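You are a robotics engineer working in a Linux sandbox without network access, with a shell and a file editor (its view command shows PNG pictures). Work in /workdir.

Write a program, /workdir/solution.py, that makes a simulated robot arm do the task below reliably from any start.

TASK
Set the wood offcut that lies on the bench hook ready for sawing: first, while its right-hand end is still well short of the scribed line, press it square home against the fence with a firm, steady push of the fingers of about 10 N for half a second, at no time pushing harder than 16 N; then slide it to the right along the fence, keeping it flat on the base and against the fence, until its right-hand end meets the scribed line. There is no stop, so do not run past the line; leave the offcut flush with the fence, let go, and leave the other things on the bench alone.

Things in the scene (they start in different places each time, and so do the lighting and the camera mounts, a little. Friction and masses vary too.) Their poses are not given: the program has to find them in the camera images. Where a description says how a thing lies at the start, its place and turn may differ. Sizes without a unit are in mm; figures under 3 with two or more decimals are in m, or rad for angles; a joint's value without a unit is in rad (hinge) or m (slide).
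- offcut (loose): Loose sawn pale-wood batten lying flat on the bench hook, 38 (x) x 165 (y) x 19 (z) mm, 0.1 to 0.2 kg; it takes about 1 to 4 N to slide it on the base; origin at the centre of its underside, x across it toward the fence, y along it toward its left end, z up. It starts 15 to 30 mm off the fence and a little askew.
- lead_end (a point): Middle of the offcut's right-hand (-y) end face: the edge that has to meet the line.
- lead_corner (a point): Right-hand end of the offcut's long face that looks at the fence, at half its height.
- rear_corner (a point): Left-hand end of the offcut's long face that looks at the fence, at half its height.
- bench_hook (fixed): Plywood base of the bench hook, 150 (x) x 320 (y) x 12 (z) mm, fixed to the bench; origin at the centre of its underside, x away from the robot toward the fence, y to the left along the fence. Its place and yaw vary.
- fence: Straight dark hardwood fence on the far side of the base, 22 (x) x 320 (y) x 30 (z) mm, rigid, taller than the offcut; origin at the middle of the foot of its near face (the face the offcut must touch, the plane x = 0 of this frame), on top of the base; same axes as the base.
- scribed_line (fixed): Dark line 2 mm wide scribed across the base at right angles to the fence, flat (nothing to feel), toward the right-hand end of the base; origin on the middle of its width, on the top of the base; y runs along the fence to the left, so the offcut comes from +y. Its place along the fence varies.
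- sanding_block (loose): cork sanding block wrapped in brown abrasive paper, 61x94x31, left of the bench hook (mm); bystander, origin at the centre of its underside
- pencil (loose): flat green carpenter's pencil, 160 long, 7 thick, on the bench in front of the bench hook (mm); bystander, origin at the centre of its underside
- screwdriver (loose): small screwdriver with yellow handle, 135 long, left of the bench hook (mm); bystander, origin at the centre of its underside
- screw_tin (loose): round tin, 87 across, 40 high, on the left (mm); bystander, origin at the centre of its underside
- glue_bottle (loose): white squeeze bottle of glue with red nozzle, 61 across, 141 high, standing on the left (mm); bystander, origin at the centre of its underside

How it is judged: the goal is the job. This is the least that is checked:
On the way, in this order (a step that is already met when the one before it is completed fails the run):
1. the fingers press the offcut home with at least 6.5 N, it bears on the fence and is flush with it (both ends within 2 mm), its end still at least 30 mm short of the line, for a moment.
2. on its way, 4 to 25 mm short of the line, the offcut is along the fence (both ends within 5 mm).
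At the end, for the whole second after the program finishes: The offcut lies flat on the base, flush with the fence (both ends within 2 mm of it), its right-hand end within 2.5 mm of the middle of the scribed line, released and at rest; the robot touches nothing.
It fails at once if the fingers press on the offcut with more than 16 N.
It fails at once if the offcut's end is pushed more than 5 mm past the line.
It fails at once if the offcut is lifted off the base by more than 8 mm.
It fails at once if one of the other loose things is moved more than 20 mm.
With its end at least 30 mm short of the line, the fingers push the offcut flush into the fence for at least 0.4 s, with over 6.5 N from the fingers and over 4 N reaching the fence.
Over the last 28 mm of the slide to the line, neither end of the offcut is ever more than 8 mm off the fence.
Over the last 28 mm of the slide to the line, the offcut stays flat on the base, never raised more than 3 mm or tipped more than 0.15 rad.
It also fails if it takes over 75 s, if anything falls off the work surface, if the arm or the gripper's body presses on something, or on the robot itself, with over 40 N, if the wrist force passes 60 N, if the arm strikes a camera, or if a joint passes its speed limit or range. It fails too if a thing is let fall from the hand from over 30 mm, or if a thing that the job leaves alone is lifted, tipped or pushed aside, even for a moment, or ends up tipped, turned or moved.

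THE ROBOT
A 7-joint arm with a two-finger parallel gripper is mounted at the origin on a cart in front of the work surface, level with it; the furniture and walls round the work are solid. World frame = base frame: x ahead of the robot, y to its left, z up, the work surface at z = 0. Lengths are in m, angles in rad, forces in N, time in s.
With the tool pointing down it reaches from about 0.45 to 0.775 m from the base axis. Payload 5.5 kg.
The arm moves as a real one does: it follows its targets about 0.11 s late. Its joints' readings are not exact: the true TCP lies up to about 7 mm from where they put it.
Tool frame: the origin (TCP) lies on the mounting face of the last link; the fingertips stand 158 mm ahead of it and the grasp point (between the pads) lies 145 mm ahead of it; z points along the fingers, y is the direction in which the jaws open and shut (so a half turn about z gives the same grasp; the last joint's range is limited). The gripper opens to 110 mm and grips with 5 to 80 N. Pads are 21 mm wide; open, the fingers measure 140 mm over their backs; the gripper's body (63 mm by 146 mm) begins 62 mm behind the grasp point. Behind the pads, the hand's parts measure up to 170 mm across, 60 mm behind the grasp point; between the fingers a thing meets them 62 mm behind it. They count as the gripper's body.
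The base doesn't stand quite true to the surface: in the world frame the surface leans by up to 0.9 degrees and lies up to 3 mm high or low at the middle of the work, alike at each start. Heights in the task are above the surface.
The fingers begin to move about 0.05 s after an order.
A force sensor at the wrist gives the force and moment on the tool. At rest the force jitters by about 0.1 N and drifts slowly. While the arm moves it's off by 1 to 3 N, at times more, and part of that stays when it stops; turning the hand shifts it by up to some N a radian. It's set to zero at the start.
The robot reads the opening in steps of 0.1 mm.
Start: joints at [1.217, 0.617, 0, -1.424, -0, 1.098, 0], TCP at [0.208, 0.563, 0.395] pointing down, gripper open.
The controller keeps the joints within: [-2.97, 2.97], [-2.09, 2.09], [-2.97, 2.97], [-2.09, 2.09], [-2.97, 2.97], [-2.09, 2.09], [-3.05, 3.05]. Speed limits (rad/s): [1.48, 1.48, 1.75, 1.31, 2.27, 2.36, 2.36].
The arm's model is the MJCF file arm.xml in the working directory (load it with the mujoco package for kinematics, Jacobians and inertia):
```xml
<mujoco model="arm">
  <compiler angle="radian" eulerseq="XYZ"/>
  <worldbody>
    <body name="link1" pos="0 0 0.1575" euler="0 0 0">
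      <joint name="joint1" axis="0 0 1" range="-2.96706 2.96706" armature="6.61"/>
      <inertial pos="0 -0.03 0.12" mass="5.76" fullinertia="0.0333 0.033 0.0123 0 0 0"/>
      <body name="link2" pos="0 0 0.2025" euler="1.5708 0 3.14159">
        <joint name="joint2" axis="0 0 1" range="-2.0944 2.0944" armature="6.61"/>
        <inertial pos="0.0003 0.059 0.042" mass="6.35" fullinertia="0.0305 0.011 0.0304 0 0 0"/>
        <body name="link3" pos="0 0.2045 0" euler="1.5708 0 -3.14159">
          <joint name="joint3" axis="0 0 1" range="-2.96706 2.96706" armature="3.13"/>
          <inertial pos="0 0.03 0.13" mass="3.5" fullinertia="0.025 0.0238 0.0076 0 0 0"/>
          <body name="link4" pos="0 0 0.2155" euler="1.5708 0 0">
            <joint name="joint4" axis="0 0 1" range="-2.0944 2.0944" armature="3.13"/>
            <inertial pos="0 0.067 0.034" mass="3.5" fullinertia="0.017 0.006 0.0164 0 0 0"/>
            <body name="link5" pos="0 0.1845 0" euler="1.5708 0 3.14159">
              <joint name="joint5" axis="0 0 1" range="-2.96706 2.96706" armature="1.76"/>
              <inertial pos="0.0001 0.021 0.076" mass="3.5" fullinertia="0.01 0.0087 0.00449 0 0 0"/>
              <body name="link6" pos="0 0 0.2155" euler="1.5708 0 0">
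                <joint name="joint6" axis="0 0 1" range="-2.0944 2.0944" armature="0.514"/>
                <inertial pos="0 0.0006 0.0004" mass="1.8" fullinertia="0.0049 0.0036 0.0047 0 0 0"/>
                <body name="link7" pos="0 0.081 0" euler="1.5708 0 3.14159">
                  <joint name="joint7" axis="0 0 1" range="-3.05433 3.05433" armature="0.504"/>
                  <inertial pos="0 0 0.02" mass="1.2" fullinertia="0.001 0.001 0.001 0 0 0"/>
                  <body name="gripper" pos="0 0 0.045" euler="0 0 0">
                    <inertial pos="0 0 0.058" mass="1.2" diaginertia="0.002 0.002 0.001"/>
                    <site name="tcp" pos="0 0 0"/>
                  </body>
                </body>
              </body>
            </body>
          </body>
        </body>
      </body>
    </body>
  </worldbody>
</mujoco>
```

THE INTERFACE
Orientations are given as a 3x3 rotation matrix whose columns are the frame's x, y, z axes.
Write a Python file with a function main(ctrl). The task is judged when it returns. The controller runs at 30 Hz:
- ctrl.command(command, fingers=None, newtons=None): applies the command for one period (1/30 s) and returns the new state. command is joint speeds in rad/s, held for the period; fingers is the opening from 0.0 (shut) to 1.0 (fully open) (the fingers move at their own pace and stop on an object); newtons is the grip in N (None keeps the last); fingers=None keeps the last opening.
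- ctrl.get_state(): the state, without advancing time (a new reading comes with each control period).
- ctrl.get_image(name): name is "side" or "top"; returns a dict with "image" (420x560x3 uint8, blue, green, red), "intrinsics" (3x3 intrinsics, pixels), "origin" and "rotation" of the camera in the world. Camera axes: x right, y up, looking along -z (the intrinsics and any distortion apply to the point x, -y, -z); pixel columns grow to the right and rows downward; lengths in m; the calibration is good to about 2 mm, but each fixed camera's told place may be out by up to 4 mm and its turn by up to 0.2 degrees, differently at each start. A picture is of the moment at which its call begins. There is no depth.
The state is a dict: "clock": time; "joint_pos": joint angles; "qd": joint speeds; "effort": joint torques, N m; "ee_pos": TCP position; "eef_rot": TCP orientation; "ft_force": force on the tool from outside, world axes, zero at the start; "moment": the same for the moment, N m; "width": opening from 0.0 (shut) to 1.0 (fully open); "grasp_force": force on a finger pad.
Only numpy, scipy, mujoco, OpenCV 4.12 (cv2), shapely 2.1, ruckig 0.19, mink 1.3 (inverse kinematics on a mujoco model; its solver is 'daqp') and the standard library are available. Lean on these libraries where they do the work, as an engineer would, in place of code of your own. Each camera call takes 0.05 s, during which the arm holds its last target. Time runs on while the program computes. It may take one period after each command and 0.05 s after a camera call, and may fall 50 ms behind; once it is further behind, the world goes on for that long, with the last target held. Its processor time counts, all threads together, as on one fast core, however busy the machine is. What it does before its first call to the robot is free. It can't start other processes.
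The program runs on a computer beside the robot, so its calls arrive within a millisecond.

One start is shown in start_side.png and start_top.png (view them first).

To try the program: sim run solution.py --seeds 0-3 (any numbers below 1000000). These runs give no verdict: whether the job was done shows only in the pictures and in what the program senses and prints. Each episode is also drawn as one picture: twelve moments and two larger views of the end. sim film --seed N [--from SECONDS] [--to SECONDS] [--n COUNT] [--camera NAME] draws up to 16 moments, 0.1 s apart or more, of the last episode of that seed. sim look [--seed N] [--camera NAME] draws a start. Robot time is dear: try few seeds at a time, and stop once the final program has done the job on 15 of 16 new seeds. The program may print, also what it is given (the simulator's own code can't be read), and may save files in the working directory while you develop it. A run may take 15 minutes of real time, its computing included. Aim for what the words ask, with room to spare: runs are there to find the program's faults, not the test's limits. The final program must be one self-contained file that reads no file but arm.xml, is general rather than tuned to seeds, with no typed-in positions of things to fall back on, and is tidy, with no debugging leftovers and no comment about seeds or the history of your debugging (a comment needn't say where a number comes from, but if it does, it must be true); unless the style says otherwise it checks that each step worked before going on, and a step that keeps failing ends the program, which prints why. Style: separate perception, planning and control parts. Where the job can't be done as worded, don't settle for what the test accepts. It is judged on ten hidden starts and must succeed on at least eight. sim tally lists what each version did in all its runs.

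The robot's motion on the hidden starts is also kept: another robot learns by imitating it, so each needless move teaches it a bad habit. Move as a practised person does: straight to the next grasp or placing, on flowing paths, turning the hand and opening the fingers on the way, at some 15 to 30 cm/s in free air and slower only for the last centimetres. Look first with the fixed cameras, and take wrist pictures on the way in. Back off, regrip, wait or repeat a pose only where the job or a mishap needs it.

View /workdir/start_side.png

View /workdir/start_top.png

```bash
cd /workdir; ls -la; sim --help; nproc; python -V
```

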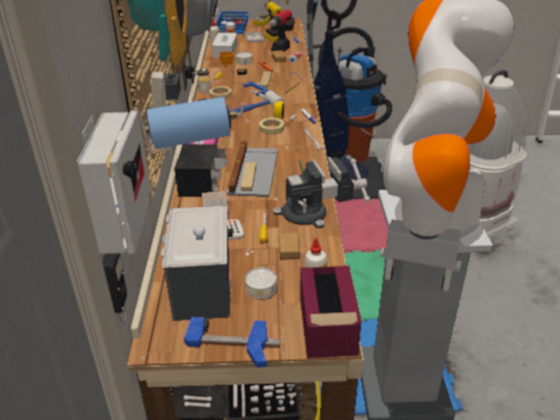

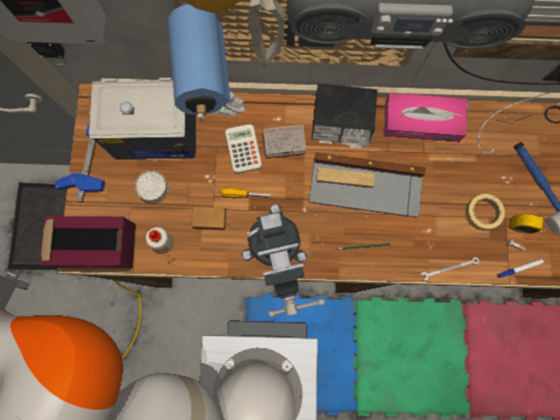

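```text
total 612
drwxr-xr-x  3 agent agent   4096 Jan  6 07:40 .
drwxr-xr-x 23 root  root    4096 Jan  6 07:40 ..
-rw-r--r--  1 agent agent   2236 Jan  1  1970 arm.xml
drwxr-xr-x  2 agent agent   4096 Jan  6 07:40 pics
-rw-r--r--  1 agent agent 310212 Jan  1  1970 start_side.png
-rw-r--r--  1 agent agent 297391 Jan  1  1970 start_top.png
usage: sim [-h] {run,look,film,tally} ...

positional arguments:
  {run,look,film,tally}

options:
  -h, --help            show this help message and exit
4
Python 3.13.15
```

```bash
cd /workdir; for c in run look film tally; do sim $c --help; done; ls pics; for s in 0 1 2 3; do sim look --seed $s; done; ls pics
```

```bash
cd /workdir; python -c "
import cv2
t=cv2.imread('start_top.png');s=cv2.imread('start_side.png')
a=cv2.resize(t[130:240,290:440],None,fx=7,fy=7,interpolation=cv2.INTER_CUBIC)
b=cv2.resize(s[120:230,190:340],None,fx=7,fy=7,interpolation=cv2.INTER_CUBIC)
cv2.imwrite('z.png',cv2.vconcat([a,b]))"
```

View /workdir/z.png

```text
usage: sim run [-h] [--seeds SEEDS] [--film] program

positional arguments:
  program

options:
  -h, --help     show this help message and exit
  --seeds SEEDS
  --film
usage: sim look [-h] [--seed SEED] [--camera CAMERA]

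options:
  -h, --help       show this help message and exit
  --seed SEED
  --camera CAMERA
usage: sim film [-h] [--seed SEED] [--from START] [--to STOP] [--n N]
                [--camera CAMERA]

options:
  -h, --help       show this help message and exit
  --seed SEED
  --from START
  --to STOP
  --n N
  --camera CAMERA
usage: sim tally [-h] [program]

positional arguments:
  program

options:
  -h, --help  show this help message and exit
picture: /workdir/pics/look_1.png
picture: /workdir/pics/look_2.png
picture: /workdir/pics/look_3.png
picture: /workdir/pics/look_4.png
look_1.png
look_2.png
look_3.png
look_4.png
```

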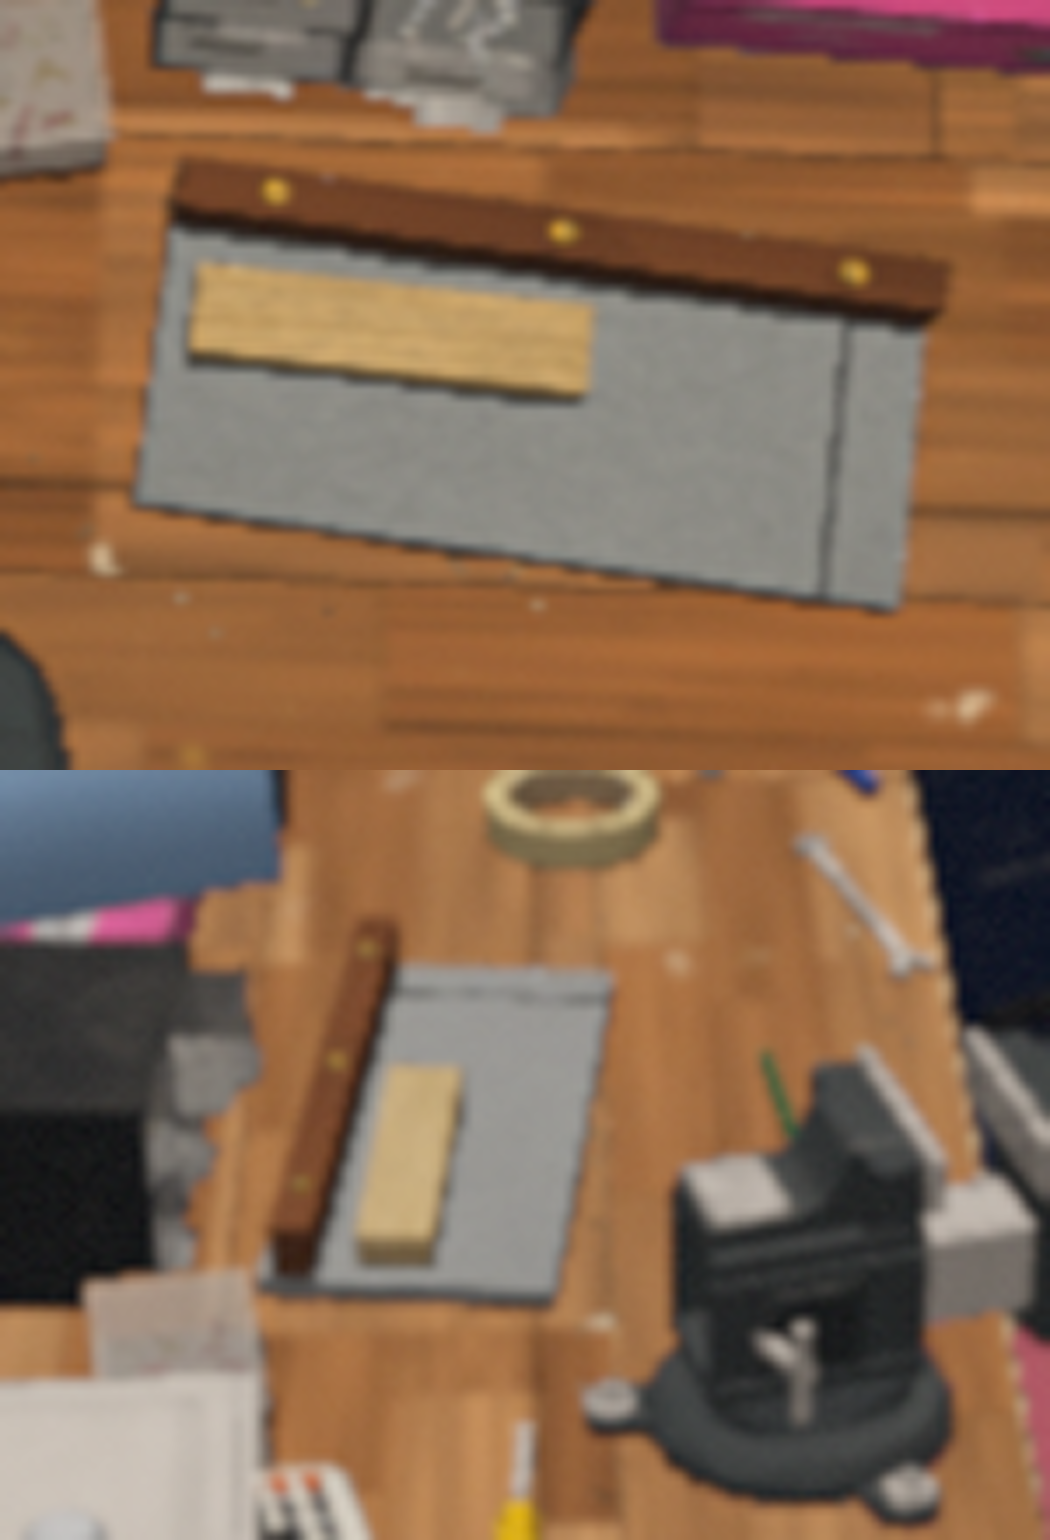

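```bash
cd /workdir; python -c "
import cv2
ims=[cv2.imread(f'pics/look_{i}.png') for i in (1,2,3,4)]
print([i.shape for i in ims])
cv2.imwrite('z.png',cv2.vconcat(ims))"
mkdir -p data
cat > grab.py <<'E'
import numpy as np, pickle, os, time
def main(ctrl):
    s=ctrl.get_state()
    d={n:ctrl.get_image(n) for n in ('top','side')}
    d['state']=s
    n=len(os.listdir('data'))
    pickle.dump(d,open(f'data/{time.time_ns()}.pkl','wb'))
    print(s)
    for k in ('top','side'): print({a:b for a,b in d[k].items() if a!='image'})
E
sim run grab.py --seeds 0-1; ls data
```

View /workdir/z.png

```text
[(420, 560, 3), (420, 560, 3), (420, 560, 3), (420, 560, 3)]
seed 0: ran (1.4 s)
  peaks (forces smoothed over 0.04 s; joint_speed as a share of its limit): {'wrist_N': 0.03, 'joint_speed': 0.0}
  printed:
    {'clock': 0.0, 'joint_pos': array([ 1.21699687e+00,  6.17298390e-01,  6.15135360e-06, -1.42439844e+00,
            9.66246695e-08,  1.09829238e+00,  5.91314452e-06]), 'qd': array([-0.00145069, -0.00034267, -0.00095216,  0.00042447,  0.00042986,
            0.00262653,  0.00039412]), 'effort': array([-1.56797739e-01, -6.05534066e+01, -5.09594258e-01,  2.45430453e+01,
           -6.19353577e-01,  4.44407963e-02,  1.10164885e-02]), 'ee_pos': array([0.20779849, 0.56262918, 0.39501157]), 'eef_rot': array([[-3.46464869e-01, -9.38062786e-01,  5.52107616e-04],
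           [-9.38061578e-01,  3.46465309e-01,  1.50539692e-03],
           [-1.60344296e-03,  3.65620366e-06, -9.99998714e-01]]), 'ft_force': array([0., 0., 0.]), 'moment': array([-0.00150088, -0.00097082, -0.00225756]), 'grasp_force': 0.0, 'width': 1.0002805429864254}
    {'intrinsics': array([[473.84864084,   0.        , 284.89283801],
           [  0.        , 473.84864084, 216.41158341],
           [  0.        ,   0.        ,   1.        ]]), 'origin': array([ 0.22321879, -0.05410642,  1.33150915]), 'rotation': array([[-0.0030253 ,  0.97844904, -0.20646626],
           [-0.99998651, -0.00383194, -0.00350713],
           [-0.00422271,  0.20645287,  0.97844743]])}
    {'intrinsics': array([[570.951942  ,   0.        , 285.98004654],
           [  0.        , 570.951942  , 200.9198914 ],
           [  0.        ,   0.        ,   1.        ]]), 'origin': array([0.49896929, 1.51626773, 1.12003549]), 'rotation': array([[-0.99967651, -0.02222249,  0.01237083],
           [ 0.02267177, -0.55816585,  0.8294196 ],
           [-0.01152679,  0.82943176,  0.55848911]])}
seed 1: ran (1.4 s)
  peaks (forces smoothed over 0.04 s; joint_speed as a share of its limit): {'wrist_N': 0.03, 'joint_speed': 0.0}
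  printed:
    {'clock': 0.0, 'joint_pos': array([ 1.21700071e+00,  6.17301909e-01,  7.97064663e-07, -1.42440226e+00,
            1.18118864e-06,  1.09830253e+00, -1.67557460e-06]), 'qd': array([-0.00125968,  0.00014243,  0.00153995,  0.00155449,  0.00059383,
            0.00163503,  0.00076835]), 'effort': array([-1.55198941e-01, -6.05415100e+01, -5.03875143e-01,  2.45572068e+01,
           -6.08756263e-01,  4.90099128e-02,  1.08302202e-02]), 'ee_pos': array([0.20779777, 0.56262696, 0.39500809]), 'eef_rot': array([[-3.46458712e-01, -9.38065062e-01,  5.48048304e-04],
           [-9.38063881e-01,  3.46459146e-01,  1.48824561e-03],
           [-1.58594756e-03,  1.51133750e-06, -9.99998742e-01]]), 'ft_force': array([0., 0., 0.]), 'moment': array([ 0.00222778, -0.00509706,  0.00150802]), 'grasp_force': 0.0, 'width': 1.0002805429864254}
    {'intrinsics': array([[473.84864084,   0.        , 284.89283801],
           [  0.        , 473.84864084, 216.41158341],
           [  0.        ,   0.        ,   1.        ]]), 'origin': array([ 0.22546689, -0.06553616,  1.32855025]), 'rotation': array([[-1.90738015e-02,  9.83063584e-01, -1.82269523e-01],
           [-9.99817733e-01, -1.89056790e-02,  2.66001890e-03],
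           [-8.30961386e-04,  1.82287038e-01,  9.83245008e-01]])}
    {'intrinsics': array([[570.951942  ,   0.        , 285.98004654],
           [  0.        , 570.951942  , 200.9198914 ],
           [  0.        ,   0.        ,   1.        ]]), 'origin': array([0.51650894, 1.52134303, 1.14301545]), 'rotation': array([[-0.99946356, -0.0237251 ,  0.02257668],
           [ 0.03204978, -0.56672186,  0.82328558],
           [-0.00673783,  0.82356751,  0.56717824]])}
2 run
1799221307244884135.pkl
1799221307249099515.pkl
```

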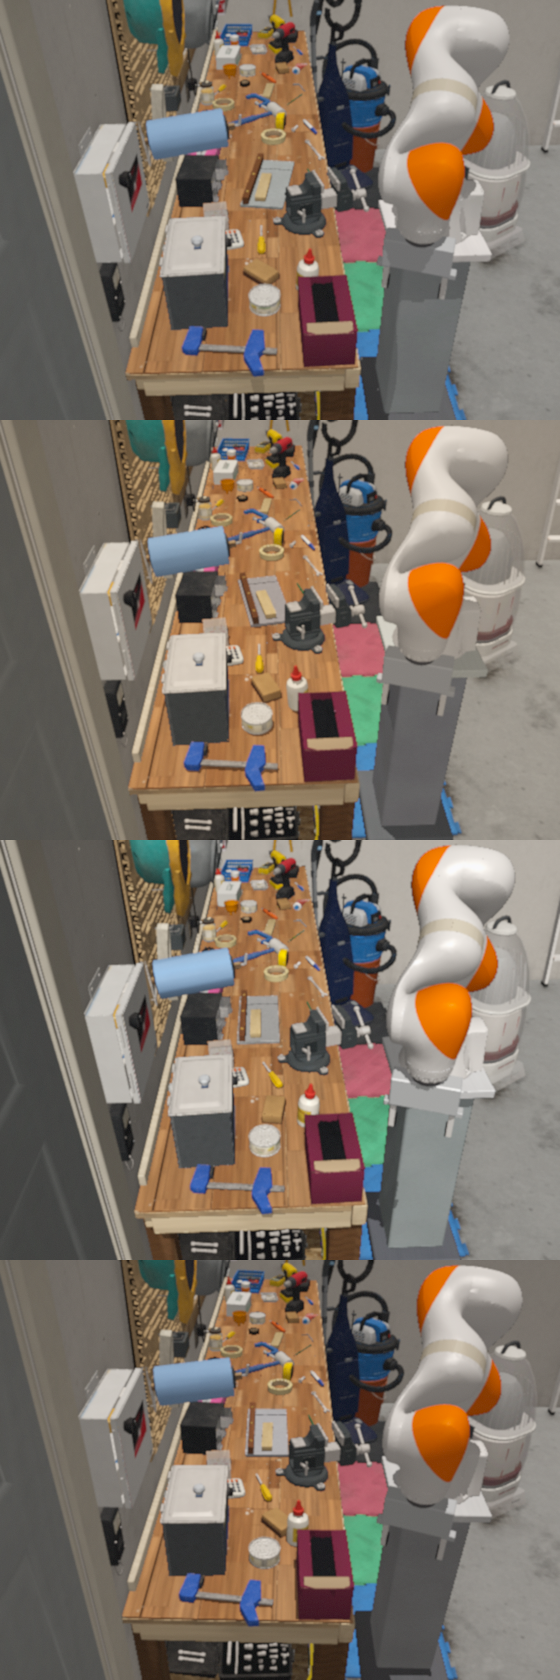

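```bash
cd /workdir; sed -i '/print/d' grab.py; sim run grab.py --seeds 2-11 | tail -1; cat > v.py <<'E'
import pickle,glob,cv2,numpy as np
def proj(c,P):
    q=(P-c['origin'])@c['rotation']; q=q*[1,-1,-1]; u=q@c['intrinsics'].T
    return u[...,:2]/u[...,2:]
out=[]
for f in sorted(glob.glob('data/*.pkl')):
    c=pickle.load(open(f,'rb'))['top']
    X,Y=np.meshgrid(np.arange(.8,.35,-.00125),np.arange(.1,-.525,-.00125),indexing='ij')
    uv=proj(c,np.dstack([X,Y,X*0+.012])).astype('f4')
    out.append(cv2.remap(c['image'],uv[...,0],uv[...,1],cv2.INTER_CUBIC))
cv2.imwrite('z.png',cv2.vconcat([cv2.hconcat(out[i:i+3]) for i in range(0,12,3)]))
E
python v.py
```

View /workdir/z.png

```text
10 run
```

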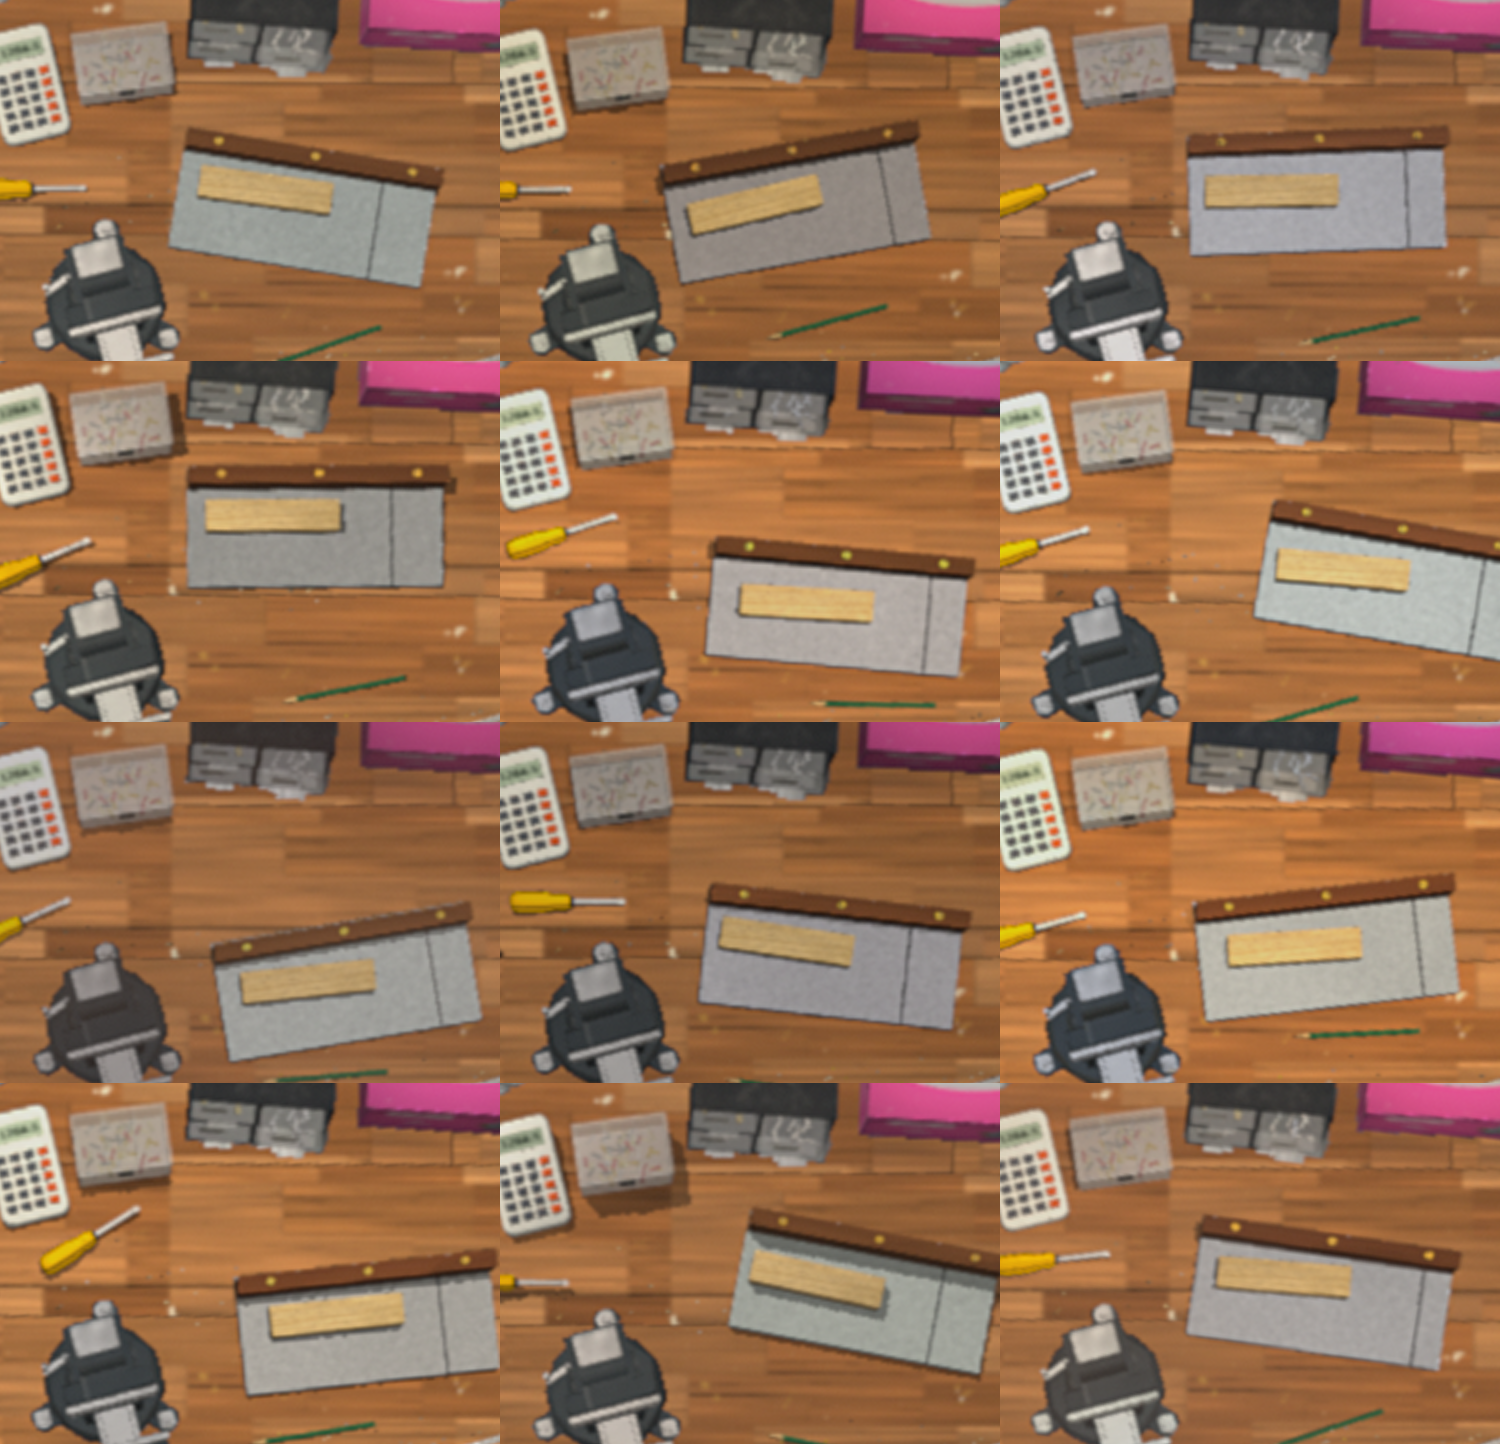

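```bash
cd /workdir; cat > perc.py <<'E'
import math
from dataclasses import dataclass

import cv2
import mujoco
import numpy as np
from scipy.ndimage import gaussian_filter1d
from scipy.optimize import least_squares

# Sizes of the things, from the task (m).
OFFCUT_WIDTH, OFFCUT_LENGTH, OFFCUT_HEIGHT = 0.038, 0.165, 0.019
BASE_LENGTH, BASE_THICKNESS = 0.320, 0.012
BASE_OPEN_DEPTH = 0.150 - 0.022      # the part of the base in front of the fence


class Failure(Exception):
    """A step did not work; the message says why."""


def rot_z(angle):
    c, s = math.cos(angle), math.sin(angle)
    return np.array([[c, -s, 0.0], [s, c, 0.0], [0.0, 0.0, 1.0]])


@dataclass
class Frame:
    """A level frame in the world."""
    origin: np.ndarray
    yaw: float

    def to_world(self, points):
        return np.asarray(points) @ rot_z(self.yaw).T + self.origin

    def to_local(self, points):
        return (np.asarray(points) - self.origin) @ rot_z(self.yaw)


# ---------------------------------------------------------------- perception

class Picture:
    """A calibrated camera picture that can be sampled at places in the world."""

    def __init__(self, shot):
        self.image = shot["image"].astype(np.float32)
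        self.intrinsics = np.asarray(shot["intrinsics"])
        self.origin = np.asarray(shot["origin"])
        self.axes = np.asarray(shot["rotation"]) * [1, -1, -1]

    def patch(self, frame, xs, ys, z):
        """Colours on the grid xs (rows) by ys (columns) at height z of the frame."""
        x, y = np.meshgrid(xs, ys, indexing="ij")
        points = frame.to_world(np.dstack([x, y, np.full_like(x, z)]))
        rays = (points - self.origin) @ self.axes @ self.intrinsics.T
        pixels = (rays[..., :2] / rays[..., 2:]).astype(np.float32)
        return cv2.remap(self.image, pixels, None, cv2.INTER_CUBIC)


def peak(positions, values):
    """Where the values are highest, interpolated between the samples."""
    i = int(np.clip(np.argmax(values), 1, len(values) - 2))
    a, b, c = values[i - 1:i + 2]
    shift = 0.5 * (a - c) / min(a - 2 * b + c, -1e-9)
    return positions[i] + np.clip(shift, -1, 1) * (positions[1] - positions[0])


FINE = 0.0004                        # sampling step across an edge


def edge(positions, profile, sign):
    """Place of the steepest rise (sign +1) or fall (sign -1) of a finely sampled profile."""
    return peak(positions, sign * gaussian_filter1d(profile, 0.0012 / FINE, order=1, mode="nearest"))


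def around(centre, reach):
    return centre + np.arange(-reach, reach, FINE)


def largest_rectangles(mask, xs, ys):
    """Centre, width, length and yaw (of the short side) of the box round each blob."""
    step = xs[1] - xs[0]
    contours, _ = cv2.findContours(mask.astype(np.uint8), cv2.RETR_EXTERNAL, cv2.CHAIN_APPROX_SIMPLE)
    for contour in contours:
        corners = cv2.boxPoints(cv2.minAreaRect(contour))[:, ::-1] * step + [xs[0], ys[0]]
        short, long = sorted([corners[1] - corners[0], corners[2] - corners[1]], key=np.linalg.norm)
        yaw = (math.atan2(short[1], short[0]) + math.pi / 2) % math.pi - math.pi / 2
        yield corners.mean(axis=0), np.linalg.norm(short) + step, np.linalg.norm(long) + step, yaw


def find_fence_roughly(picture):
    """Fence frame from the grey patch within the arm's reach that has the base's size."""
    xs, ys = np.arange(0.30, 0.90, 0.003), np.arange(-0.75, 0.75, 0.003)
    colours = picture.patch(Frame(np.zeros(3), 0.0), xs, ys, BASE_THICKNESS)
    bright, dim = colours.max(axis=2), colours.min(axis=2)
    found = []
    for greyness in (0.6, 0.7, 0.8):
        mask = ((dim > greyness * bright) & (bright > 55)).astype(np.uint8)
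        mask = cv2.morphologyEx(mask, cv2.MORPH_OPEN, np.ones((3, 3)))
        for centre, width, length, yaw in largest_rectangles(mask, xs, ys):
            found.append((abs(width - BASE_OPEN_DEPTH) + abs(length - BASE_LENGTH), *centre, yaw))
    if not found or min(found)[0] > 0.03:
        raise Failure("the bench hook is not to be seen")
    _, x, y, yaw = min(found)
    middle = Frame(np.array([x, y, BASE_THICKNESS]), yaw)
    return Frame(middle.to_world([BASE_OPEN_DEPTH / 2, 0, 0]), yaw)


def refine_fence(picture, fence, reach):
    """Fit the fence frame to the base's three free edges, which are sharpest in blue."""
    samples = []                     # point on an edge, axis across it, its coordinate in the model
    xs = around(-BASE_OPEN_DEPTH, reach)
    for y in np.linspace(-0.14, 0.14, 15):
        blue = picture.patch(fence, xs, y + np.linspace(-0.01, 0.01, 9), 0)[..., 0].mean(axis=1)
        samples.append(([edge(xs, blue, +1), y, 0], 0, -BASE_OPEN_DEPTH))
    for side in (-1, 1):
        ys = around(side * BASE_LENGTH / 2, reach)
        for x in np.linspace(-0.11, -0.03, 5):
            blue = picture.patch(fence, x + np.linspace(-0.01, 0.01, 9), ys, 0)[..., 0].mean(axis=0)
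            samples.append(([x, edge(ys, blue, -side), 0], 1, side * BASE_LENGTH / 2))
    points, axes, wanted = map(np.array, zip(*samples))

    def misfit(pose):
        local = Frame(np.array([pose[0], pose[1], 0]), pose[2]).to_local(points)
        return local[np.arange(len(axes)), axes] - wanted

    fit = least_squares(misfit, np.zeros(3), loss="soft_l1", f_scale=0.001)
    if np.median(np.abs(fit.fun)) > 0.002:
        raise Failure("the edges of the bench hook do not fit its size")
    global DBG; DBG=(np.median(fit.fun[15:20]),np.median(fit.fun[20:]),fit.fun[:15].std())
    return Frame(fence.to_world([fit.x[0], fit.x[1], 0]), fence.yaw + fit.x[2])


def woodiness(colours, base_colour):
    """Redness relative to the base: about zero on the base, its shadows and the line."""
    return colours[..., 2] - colours[..., 0] * base_colour[2] / base_colour[0]


def find_offcut(picture, fence, base_colour):
    """The offcut's centre and yaw in the fence frame."""
    xs, ys = np.arange(-0.115, -0.008, 0.001), np.arange(-0.150, 0.158, 0.001)
    wood = woodiness(picture.patch(fence, xs, ys, OFFCUT_HEIGHT), base_colour)
    mask = (wood > 0.55 * np.percentile(wood, 90)).astype(np.uint8)
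    mask = cv2.morphologyEx(mask, cv2.MORPH_OPEN, np.ones((15, 15)))
    found = [(abs(width - OFFCUT_WIDTH) + abs(length - OFFCUT_LENGTH), *centre, yaw)
             for centre, width, length, yaw in largest_rectangles(mask, xs, ys)]
    if not found or min(found)[0] > 0.02:
        raise Failure("the offcut is not to be seen on the bench hook")
    _, x, y, yaw = min(found)
    return Frame(np.array([x, y, 0.0]), yaw)


def find_line(picture, fence, left_limit):
    """Place of the scribed line along the fence."""
    ys = np.arange(-BASE_LENGTH / 2 + 0.008, left_limit, FINE)
    grey = picture.patch(fence, np.arange(-0.115, -0.015, 0.002), ys, 0).mean(axis=(0, 2))
    dip = gaussian_filter1d(grey, 0.006 / FINE) - gaussian_filter1d(grey, 0.0012 / FINE)
    if dip.max() < 0.03 * np.median(grey):
        raise Failure("the scribed line is not to be seen")
    global DIP; DIP=dip.max()/np.median(grey)
    return peak(ys, dip)
E
cat > t.py <<'E'
import pickle,glob,time,perc
from perc import *
np.set_printoptions(precision=4,suppress=True)
out=[]
for f in sorted(glob.glob('data/*.pkl')):
    d=pickle.load(open(f,'rb'));p=Picture(d['top']);t=time.time()
    fe=find_fence_roughly(p); fe=refine_fence(p,fe,.012); fe=refine_fence(p,fe,.006)
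    bc=np.median(p.patch(fe,np.arange(-.12,-.08,.004),np.arange(-.15,.15,.004),0).reshape(-1,3),axis=0)
    o=find_offcut(p,fe,bc); l=find_line(p,fe,o.origin[1]-.1)
    ys=around(o.origin[1]-.0825,.01); e1=edge(ys,woodiness(p.patch(fe,o.origin[0]+.0825*o.yaw+np.linspace(-.012,.012,13),ys,.019),bc).mean(0),1)
    ys=around(o.origin[1]+.0825,.01); e2=edge(ys,woodiness(p.patch(fe,o.origin[0]-.0825*o.yaw+np.linspace(-.012,.012,13),ys,.019),bc).mean(0),-1)
    xs=around(0,.008); e3=edge(xs,p.patch(fe,xs,np.linspace(-.14,-.04,40),0)[...,0].mean(1),-1)
    print(fe.origin,round(fe.yaw,3),o.origin[:2],round(o.yaw,3),np.array([l,e2-e1,e3]),np.array(perc.DBG),round(perc.DIP,2),bc,round(time.time()-t,3))
    im=p.patch(fe,np.arange(.04,-.14,-.0006),np.arange(.18,-.18,-.0006),0).clip(0,255).astype('u1')
    P=lambda x,y:(int(round((.18-y)/.0006)),int(round((.04-x)/.0006)))
    cv2.rectangle(im,P(0,.16),P(-.128,-.16),(0,255,0)); cv2.line(im,P(-.1,l),P(-.14,l),(0,0,255))
    out.append(im)
cv2.imwrite('z.png',cv2.vconcat([cv2.hconcat(out[i:i+3]) for i in range(0,12,3)]))
d=pickle.load(open(sorted(glob.glob('data/*.pkl'))[0],'rb'))
cv2.imwrite('z2.png',cv2.resize(cv2.vconcat([d['top']['image'],d['side']['image']]),None,fx=2,fy=2,interpolation=cv2.INTER_CUBIC))
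E
python t.py
```

View /workdir/z.png

View /workdir/z2.png

```text
[ 0.593  -0.2875  0.012 ] -0.162 [-0.0433  0.0525] 0.024 [-0.093   0.1648 -0.0057] [-0.0001  0.      0.0001] 0.12 [152.9873 158.4986 154.387 ] 0.04
[ 0.6009 -0.2598  0.012 ] 0.178 [-0.0517  0.0537] 0.052 [-0.1126  0.1651 -0.0065] [ 0.001  -0.0007  0.0001] 0.12 [128.7573 136.0529 144.9803] 0.034
[ 0.6147 -0.2934  0.012 ] 0.033 [-0.0553  0.0585] -0.019 [-0.1126  0.1643 -0.0058] [ 0.0001 -0.0001  0.0002] 0.13 [170.6462 166.6385 167.5836] 0.033
[ 0.647  -0.2926  0.012 ] 0.005 [-0.0445  0.055 ] 0.0 [-0.096   0.1665 -0.0061] [0.0001 0.     0.0003] 0.12 [141.4935 147.4572 149.9581] 0.031
[ 0.5472 -0.3259  0.012 ] -0.089 [-0.0574  0.041 ] 0.029 [-0.1141  0.1645 -0.0061] [ 0.0008 -0.0009  0.0003] 0.12 [163.4923 169.4243 177.105 ] 0.034
[ 0.5793 -0.3945  0.012 ] -0.172 [-0.0553  0.0614] 0.079 [-0.1143  0.163  -0.0063] [ 0.0008 -0.0008  0.0001] 0.14 [186.1208 191.1304 186.3467] 0.032
[ 0.5284 -0.3235  0.012 ] 0.165 [-0.0481  0.0503] -0.059 [-0.1089  0.165  -0.0064] [ 0.0001 -0.0001  0.0001] 0.1 [154.7824 159.1508 159.0864] 0.033
[ 0.5606 -0.3196  0.012 ] -0.109 [-0.0454  0.0598] -0.037 [-0.0948  0.1646 -0.006 ] [ 0.0005 -0.0006  0.0001] 0.14 [148.6232 146.8769 150.02  ] 0.034
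[ 0.5717 -0.3013  0.012 ] 0.114 [-0.0518  0.0427] -0.053 [-0.1142  0.1648 -0.0059] [ 0.0003 -0.0003  0.0001] 0.13 [170.1117 181.7276 184.9579] 0.031
[ 0.5544 -0.3528  0.012 ] 0.108 [-0.044   0.0405] 0.0 [-0.0934  0.1652 -0.0063] [ 0.0005 -0.0005  0.0003] 0.12 [155.6551 163.7479 168.2521] 0.03
[ 0.5926 -0.3653  0.012 ] -0.19 [-0.0557  0.0635] -0.026 [-0.0931  0.1651 -0.0059] [ 0.0003 -0.0003  0.0001] 0.12 [154.4422 163.3627 160.8519] 0.031
[ 0.5909 -0.3084  0.012 ] -0.144 [-0.0453  0.0507] 0.067 [-0.124   0.1641 -0.0058] [ 0.0003 -0.0003  0.0003] 0.12 [160.1052 163.0554 167.8404] 0.032
```

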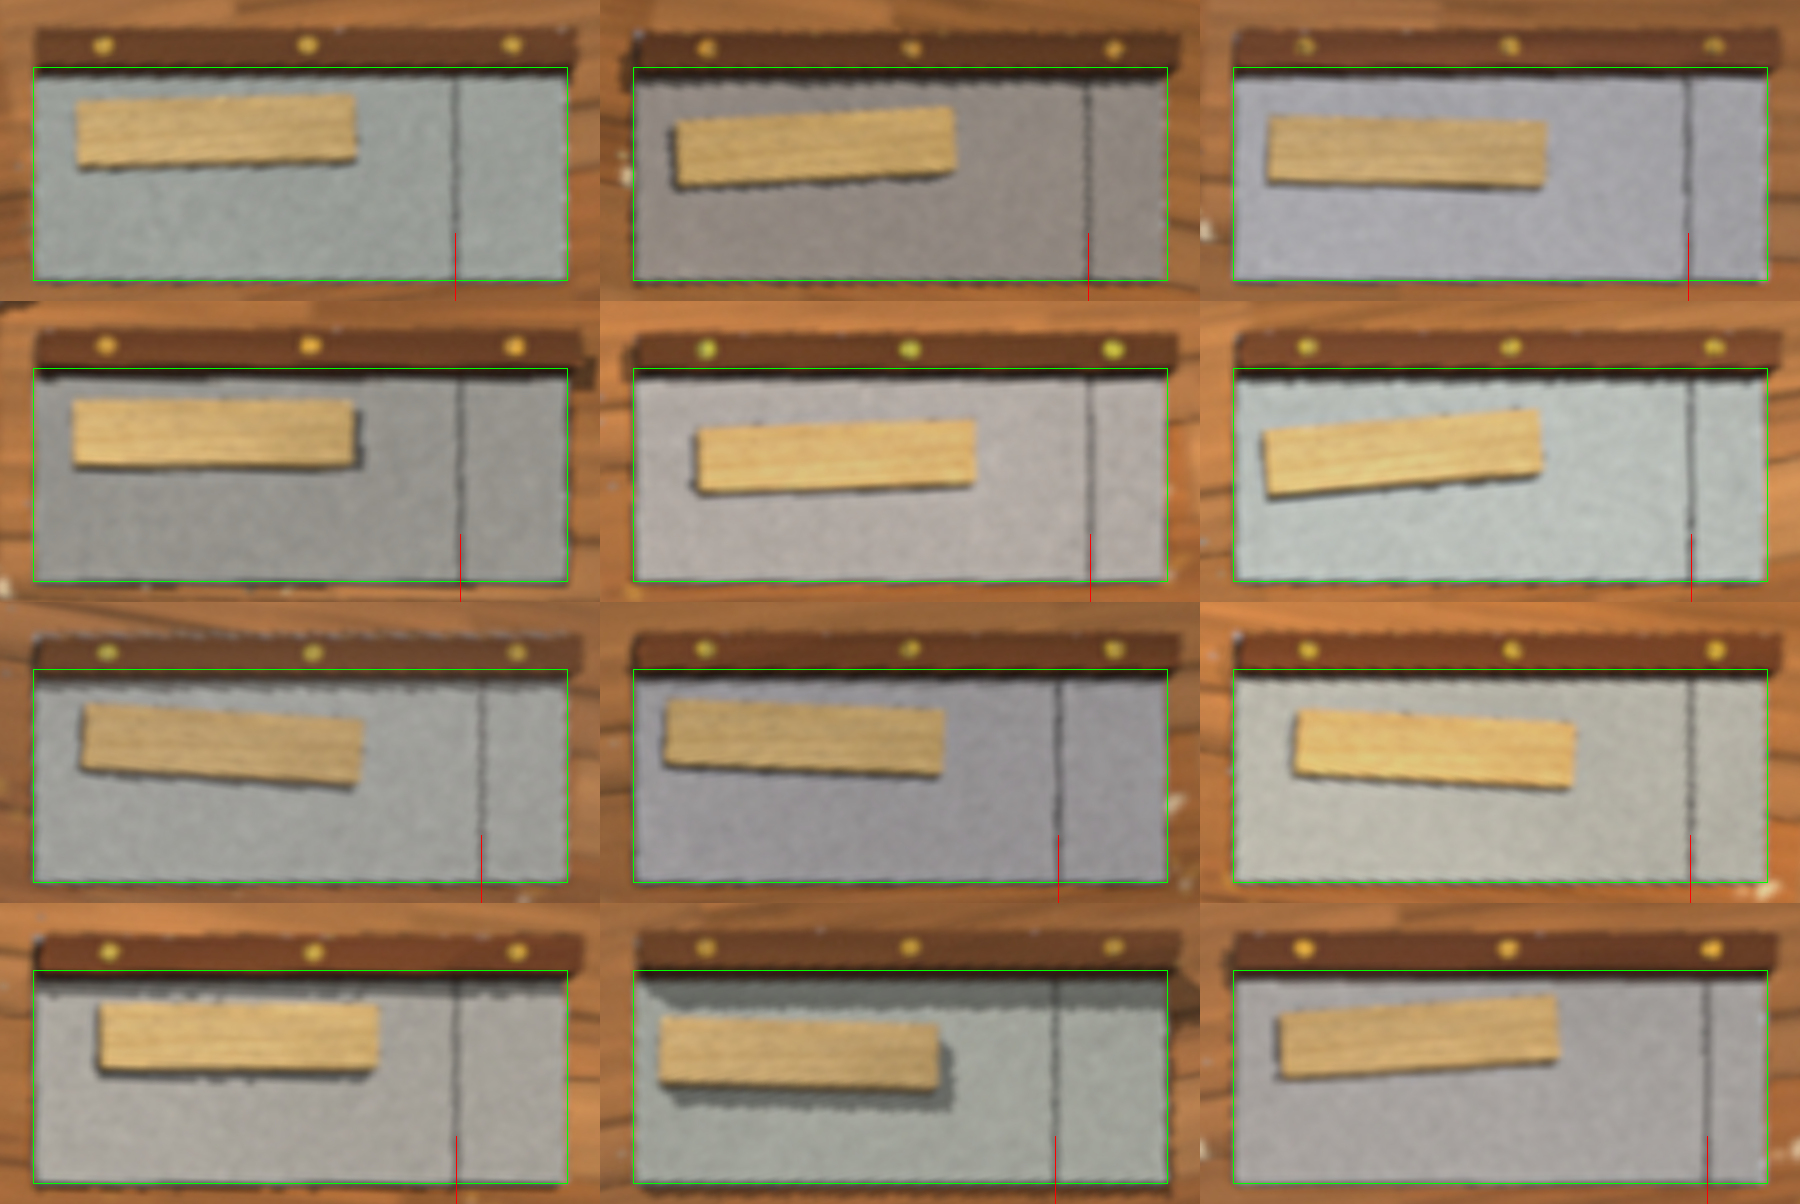

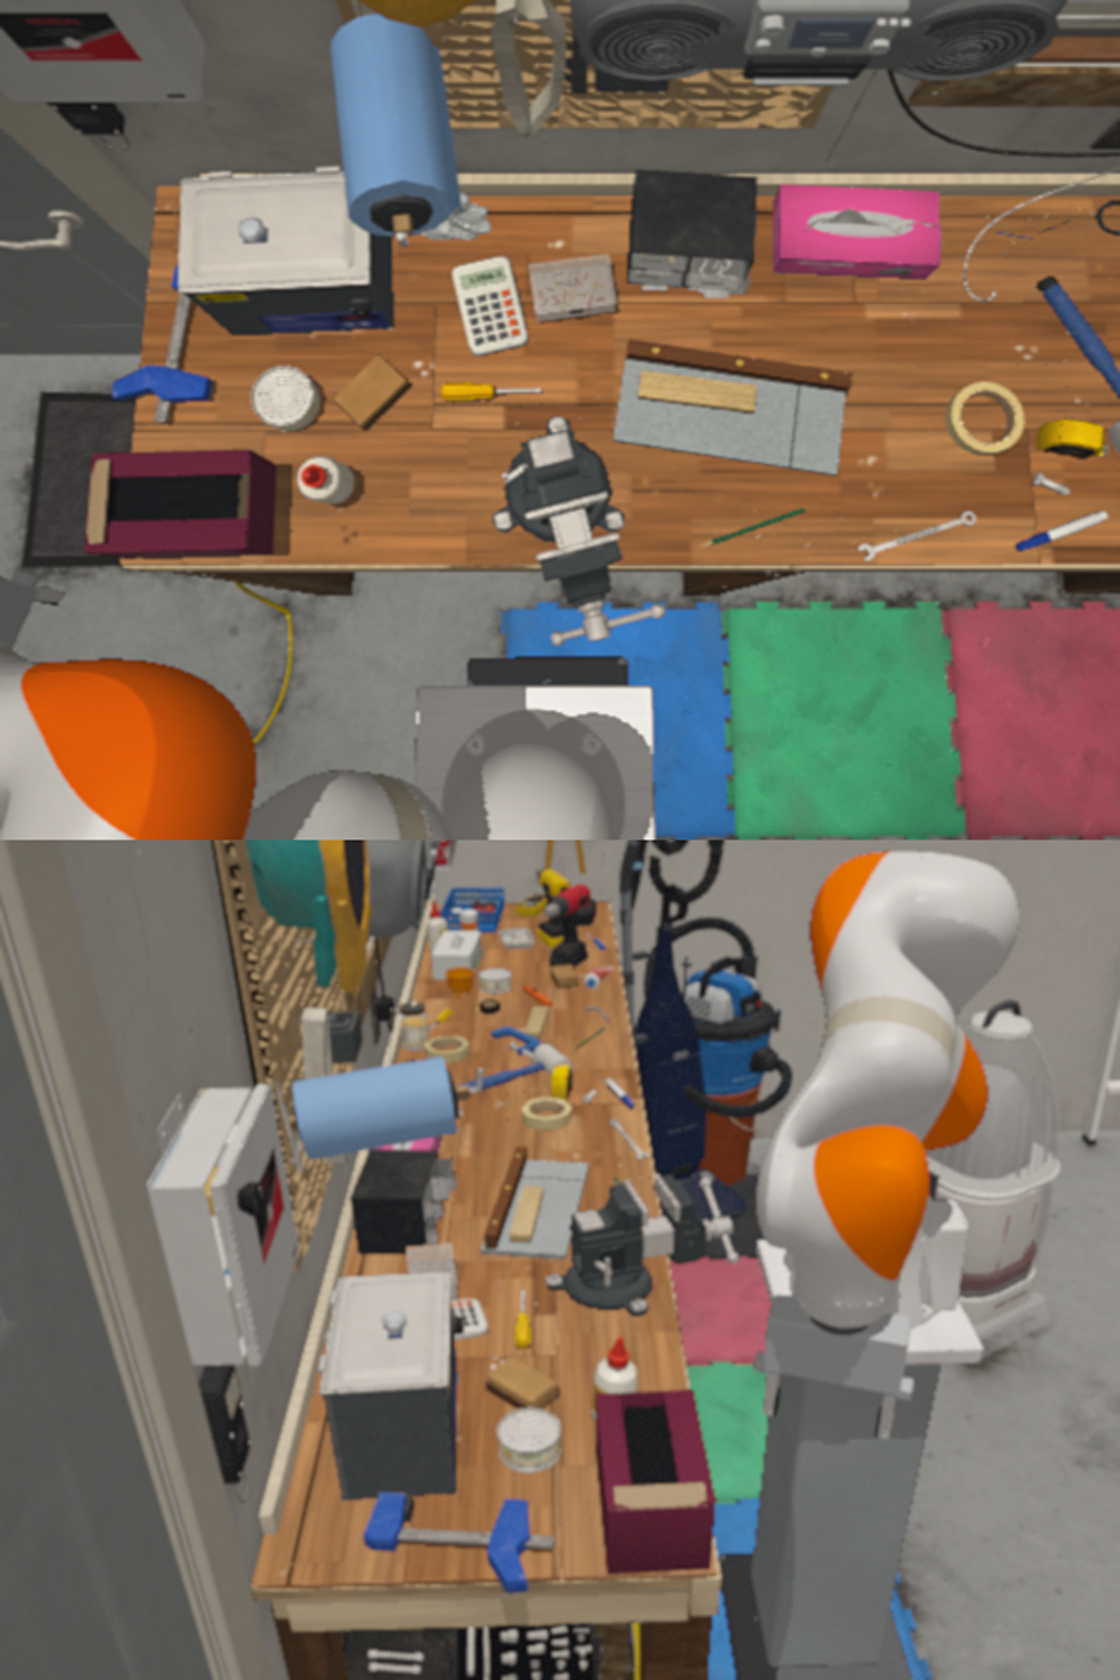

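```bash
cd /workdir; cat > t2.py <<'E'
import pickle,glob,numpy as np,mujoco
from scipy.optimize import least_squares
np.set_printoptions(precision=3,suppress=True)
d=pickle.load(open(sorted(glob.glob('data/*.pkl'))[0],'rb'))
def tri(a,b):
    A=np.zeros((3,3));B=np.zeros(3);L=[]
    for c,u in((d['top'],np.array(a)/2),(d['side'],(np.array(b)-[0,840])/2)):
        r=c['rotation']@(np.linalg.inv(c['intrinsics'])@[*u,1]*[1,-1,-1]);r/=np.linalg.norm(r)
        M=np.eye(3)-np.outer(r,r);A+=M;B+=M@c['origin'];L.append((M,c['origin']))
    p=np.linalg.solve(A,B);return p,round(np.linalg.norm(L[0][0]@(p-L[0][1])),3)
for n,a,b in[('roll',(402,238),(468,1092)),('jaw R',(603,495),(617,1185)),('jaw L',(525,517),(640,1212)),('anvil',(553,448),(590,1220)),('glue',(311,475),(620,1342)),('box',(90,550),(705,1505)),('cleaner',(368,285),(450,1277)),('black',(632,252),(425,1195)),('screw',(740,364),(505,1195))]: print(n,*tri(a,b))
m=mujoco.MjModel.from_xml_path('arm.xml');D=mujoco.MjData(m)
def fk(q):
    D.qpos[:]=q;mujoco.mj_kinematics(m,D);return D.site_xpos[0].copy(),D.site_xmat[0].reshape(3,3).copy()
from perc import rot_z,Frame
cam=d['top']['origin']
for (fx,fy,yaw) in[(.595,-.26,.178),(.64,-.29,0),(.587,-.29,-.19),(.522,-.32,.165),(.573,-.39,-.17),(.52,-.25,-.2)]:
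  F=Frame(np.array([fx,fy,.012]),yaw)
  for q3 in(0,-.4,-.8):
    res=[]
    for lead in(-.03,-.11):
        p=F.to_world([-.041,lead+.165-.043,.163]);R=rot_z(yaw-.17)@np.diag([-1,1,-1])
        def r(q):
            a,b=fk(q);return np.r_[a-p,(b-R).ravel(),q[2]-q3]
        q=least_squares(r,[0,.9,q3,-1.4,0,.9,0]).x;fk(q)
        e=F.to_world([-.025,lead,.019]);u=(cam-e)/np.linalg.norm(cam-e)
        def dist(a,b): 
            P=a+np.linspace(0,1,30)[:,None]*(b-a)-e;return np.linalg.norm(P-np.outer(P@u,u),axis=1).min()
        el,wr=D.xpos[4],D.xpos[6]
        res+=[dist(D.xpos[2],el),dist(el,wr),dist(wr,p)]
    print(fx,fy,yaw,q3,np.array(res),q)
E
python t2.py
```

```text
roll [0.617 0.12  0.428] 0.001
jaw R [ 0.396 -0.092  0.147] 0.003
jaw L [0.367 0.006 0.156] 0.002
anvil [ 0.452 -0.027  0.124] 0.006
glue [0.42  0.285 0.123] 0.004
box [0.331 0.571 0.103] 0.001
cleaner [0.655 0.208 0.186] 0.004
black [ 0.727 -0.135  0.113] 0.006
screw [ 0.599 -0.295  0.01 ] 0.004
0.595 -0.26 0.178 0 [0.126 0.07  0.076 0.138 0.058 0.064] [-0.433  0.96   0.    -1.459 -0.     0.723 -0.441]
0.595 -0.26 0.178 -0.4 [0.185 0.076 0.076 0.184 0.064 0.064] [-0.176  1.003 -0.4   -1.459  0.486  0.779 -0.767]
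0.595 -0.26 0.178 -0.8 [0.277 0.076 0.076 0.267 0.064 0.064] [ 0.054  1.143 -0.8   -1.459  0.933  0.948 -1.025]
0.64 -0.29 0 0 [0.139 0.075 0.092 0.149 0.065 0.081] [-0.435  1.048 -0.    -1.259 -0.     0.835 -0.265]
0.64 -0.29 0 -0.4 [0.194 0.093 0.092 0.193 0.081 0.081] [-0.208  1.089 -0.4   -1.259  0.463  0.884 -0.538]
0.64 -0.29 0 -0.8 [0.277 0.093 0.092 0.267 0.082 0.081] [-0.008  1.214 -0.8   -1.259  0.901  1.031 -0.759]
0.587 -0.29 -0.19 0 [0.12  0.077 0.101 0.123 0.067 0.089] [-0.458  0.965 -0.    -1.447 -0.     0.73  -0.098]
0.587 -0.29 -0.19 -0.4 [0.184 0.101 0.101 0.178 0.089 0.089] [-0.202  1.009 -0.4   -1.447  0.485  0.785 -0.421]
0.587 -0.29 -0.19 -0.8 [0.275 0.103 0.101 0.264 0.09  0.089] [ 0.026  1.147 -0.8   -1.447  0.931  0.953 -0.676]
0.522 -0.32 0.165 0 [0.112 0.057 0.059 0.126 0.044 0.046] [-0.581  0.907  0.    -1.582 -0.     0.653 -0.576]
0.522 -0.32 0.165 -0.4 [0.164 0.059 0.059 0.164 0.046 0.046] [-0.306  0.952 -0.4   -1.582  0.507  0.713 -0.939]
0.522 -0.32 0.165 -0.8 [0.259 0.059 0.059 0.25  0.046 0.046] [-0.057  1.098 -0.8   -1.582  0.959  0.895 -1.219]
0.573 -0.39 -0.17 0 [0.127 0.064 0.085 0.137 0.054 0.074] [-0.607  1.031  0.    -1.297 -0.     0.813 -0.267]
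0.573 -0.39 -0.17 -0.4 [0.178 0.084 0.085 0.177 0.072 0.074] [-0.374  1.072 -0.4   -1.297  0.467  0.864 -0.55 ]
0.573 -0.39 -0.17 -0.8 [0.262 0.086 0.085 0.252 0.075 0.074] [-0.169  1.2   -0.8   -1.297  0.906  1.015 -0.778]
0.52 -0.25 -0.2 0 [0.101 0.078 0.1   0.101 0.067 0.086] [-0.445  0.853 -0.    -1.713 -0.     0.576 -0.075]
0.52 -0.25 -0.2 -0.4 [0.176 0.1   0.1   0.165 0.086 0.086] [-0.152  0.899 -0.4   -1.713  0.534  0.641 -0.483]
0.52 -0.25 -0.2 -0.8 [0.277 0.1   0.1   0.264 0.086 0.086] [ 0.115  1.051 -0.8   -1.713  0.993  0.838 -0.785]
```

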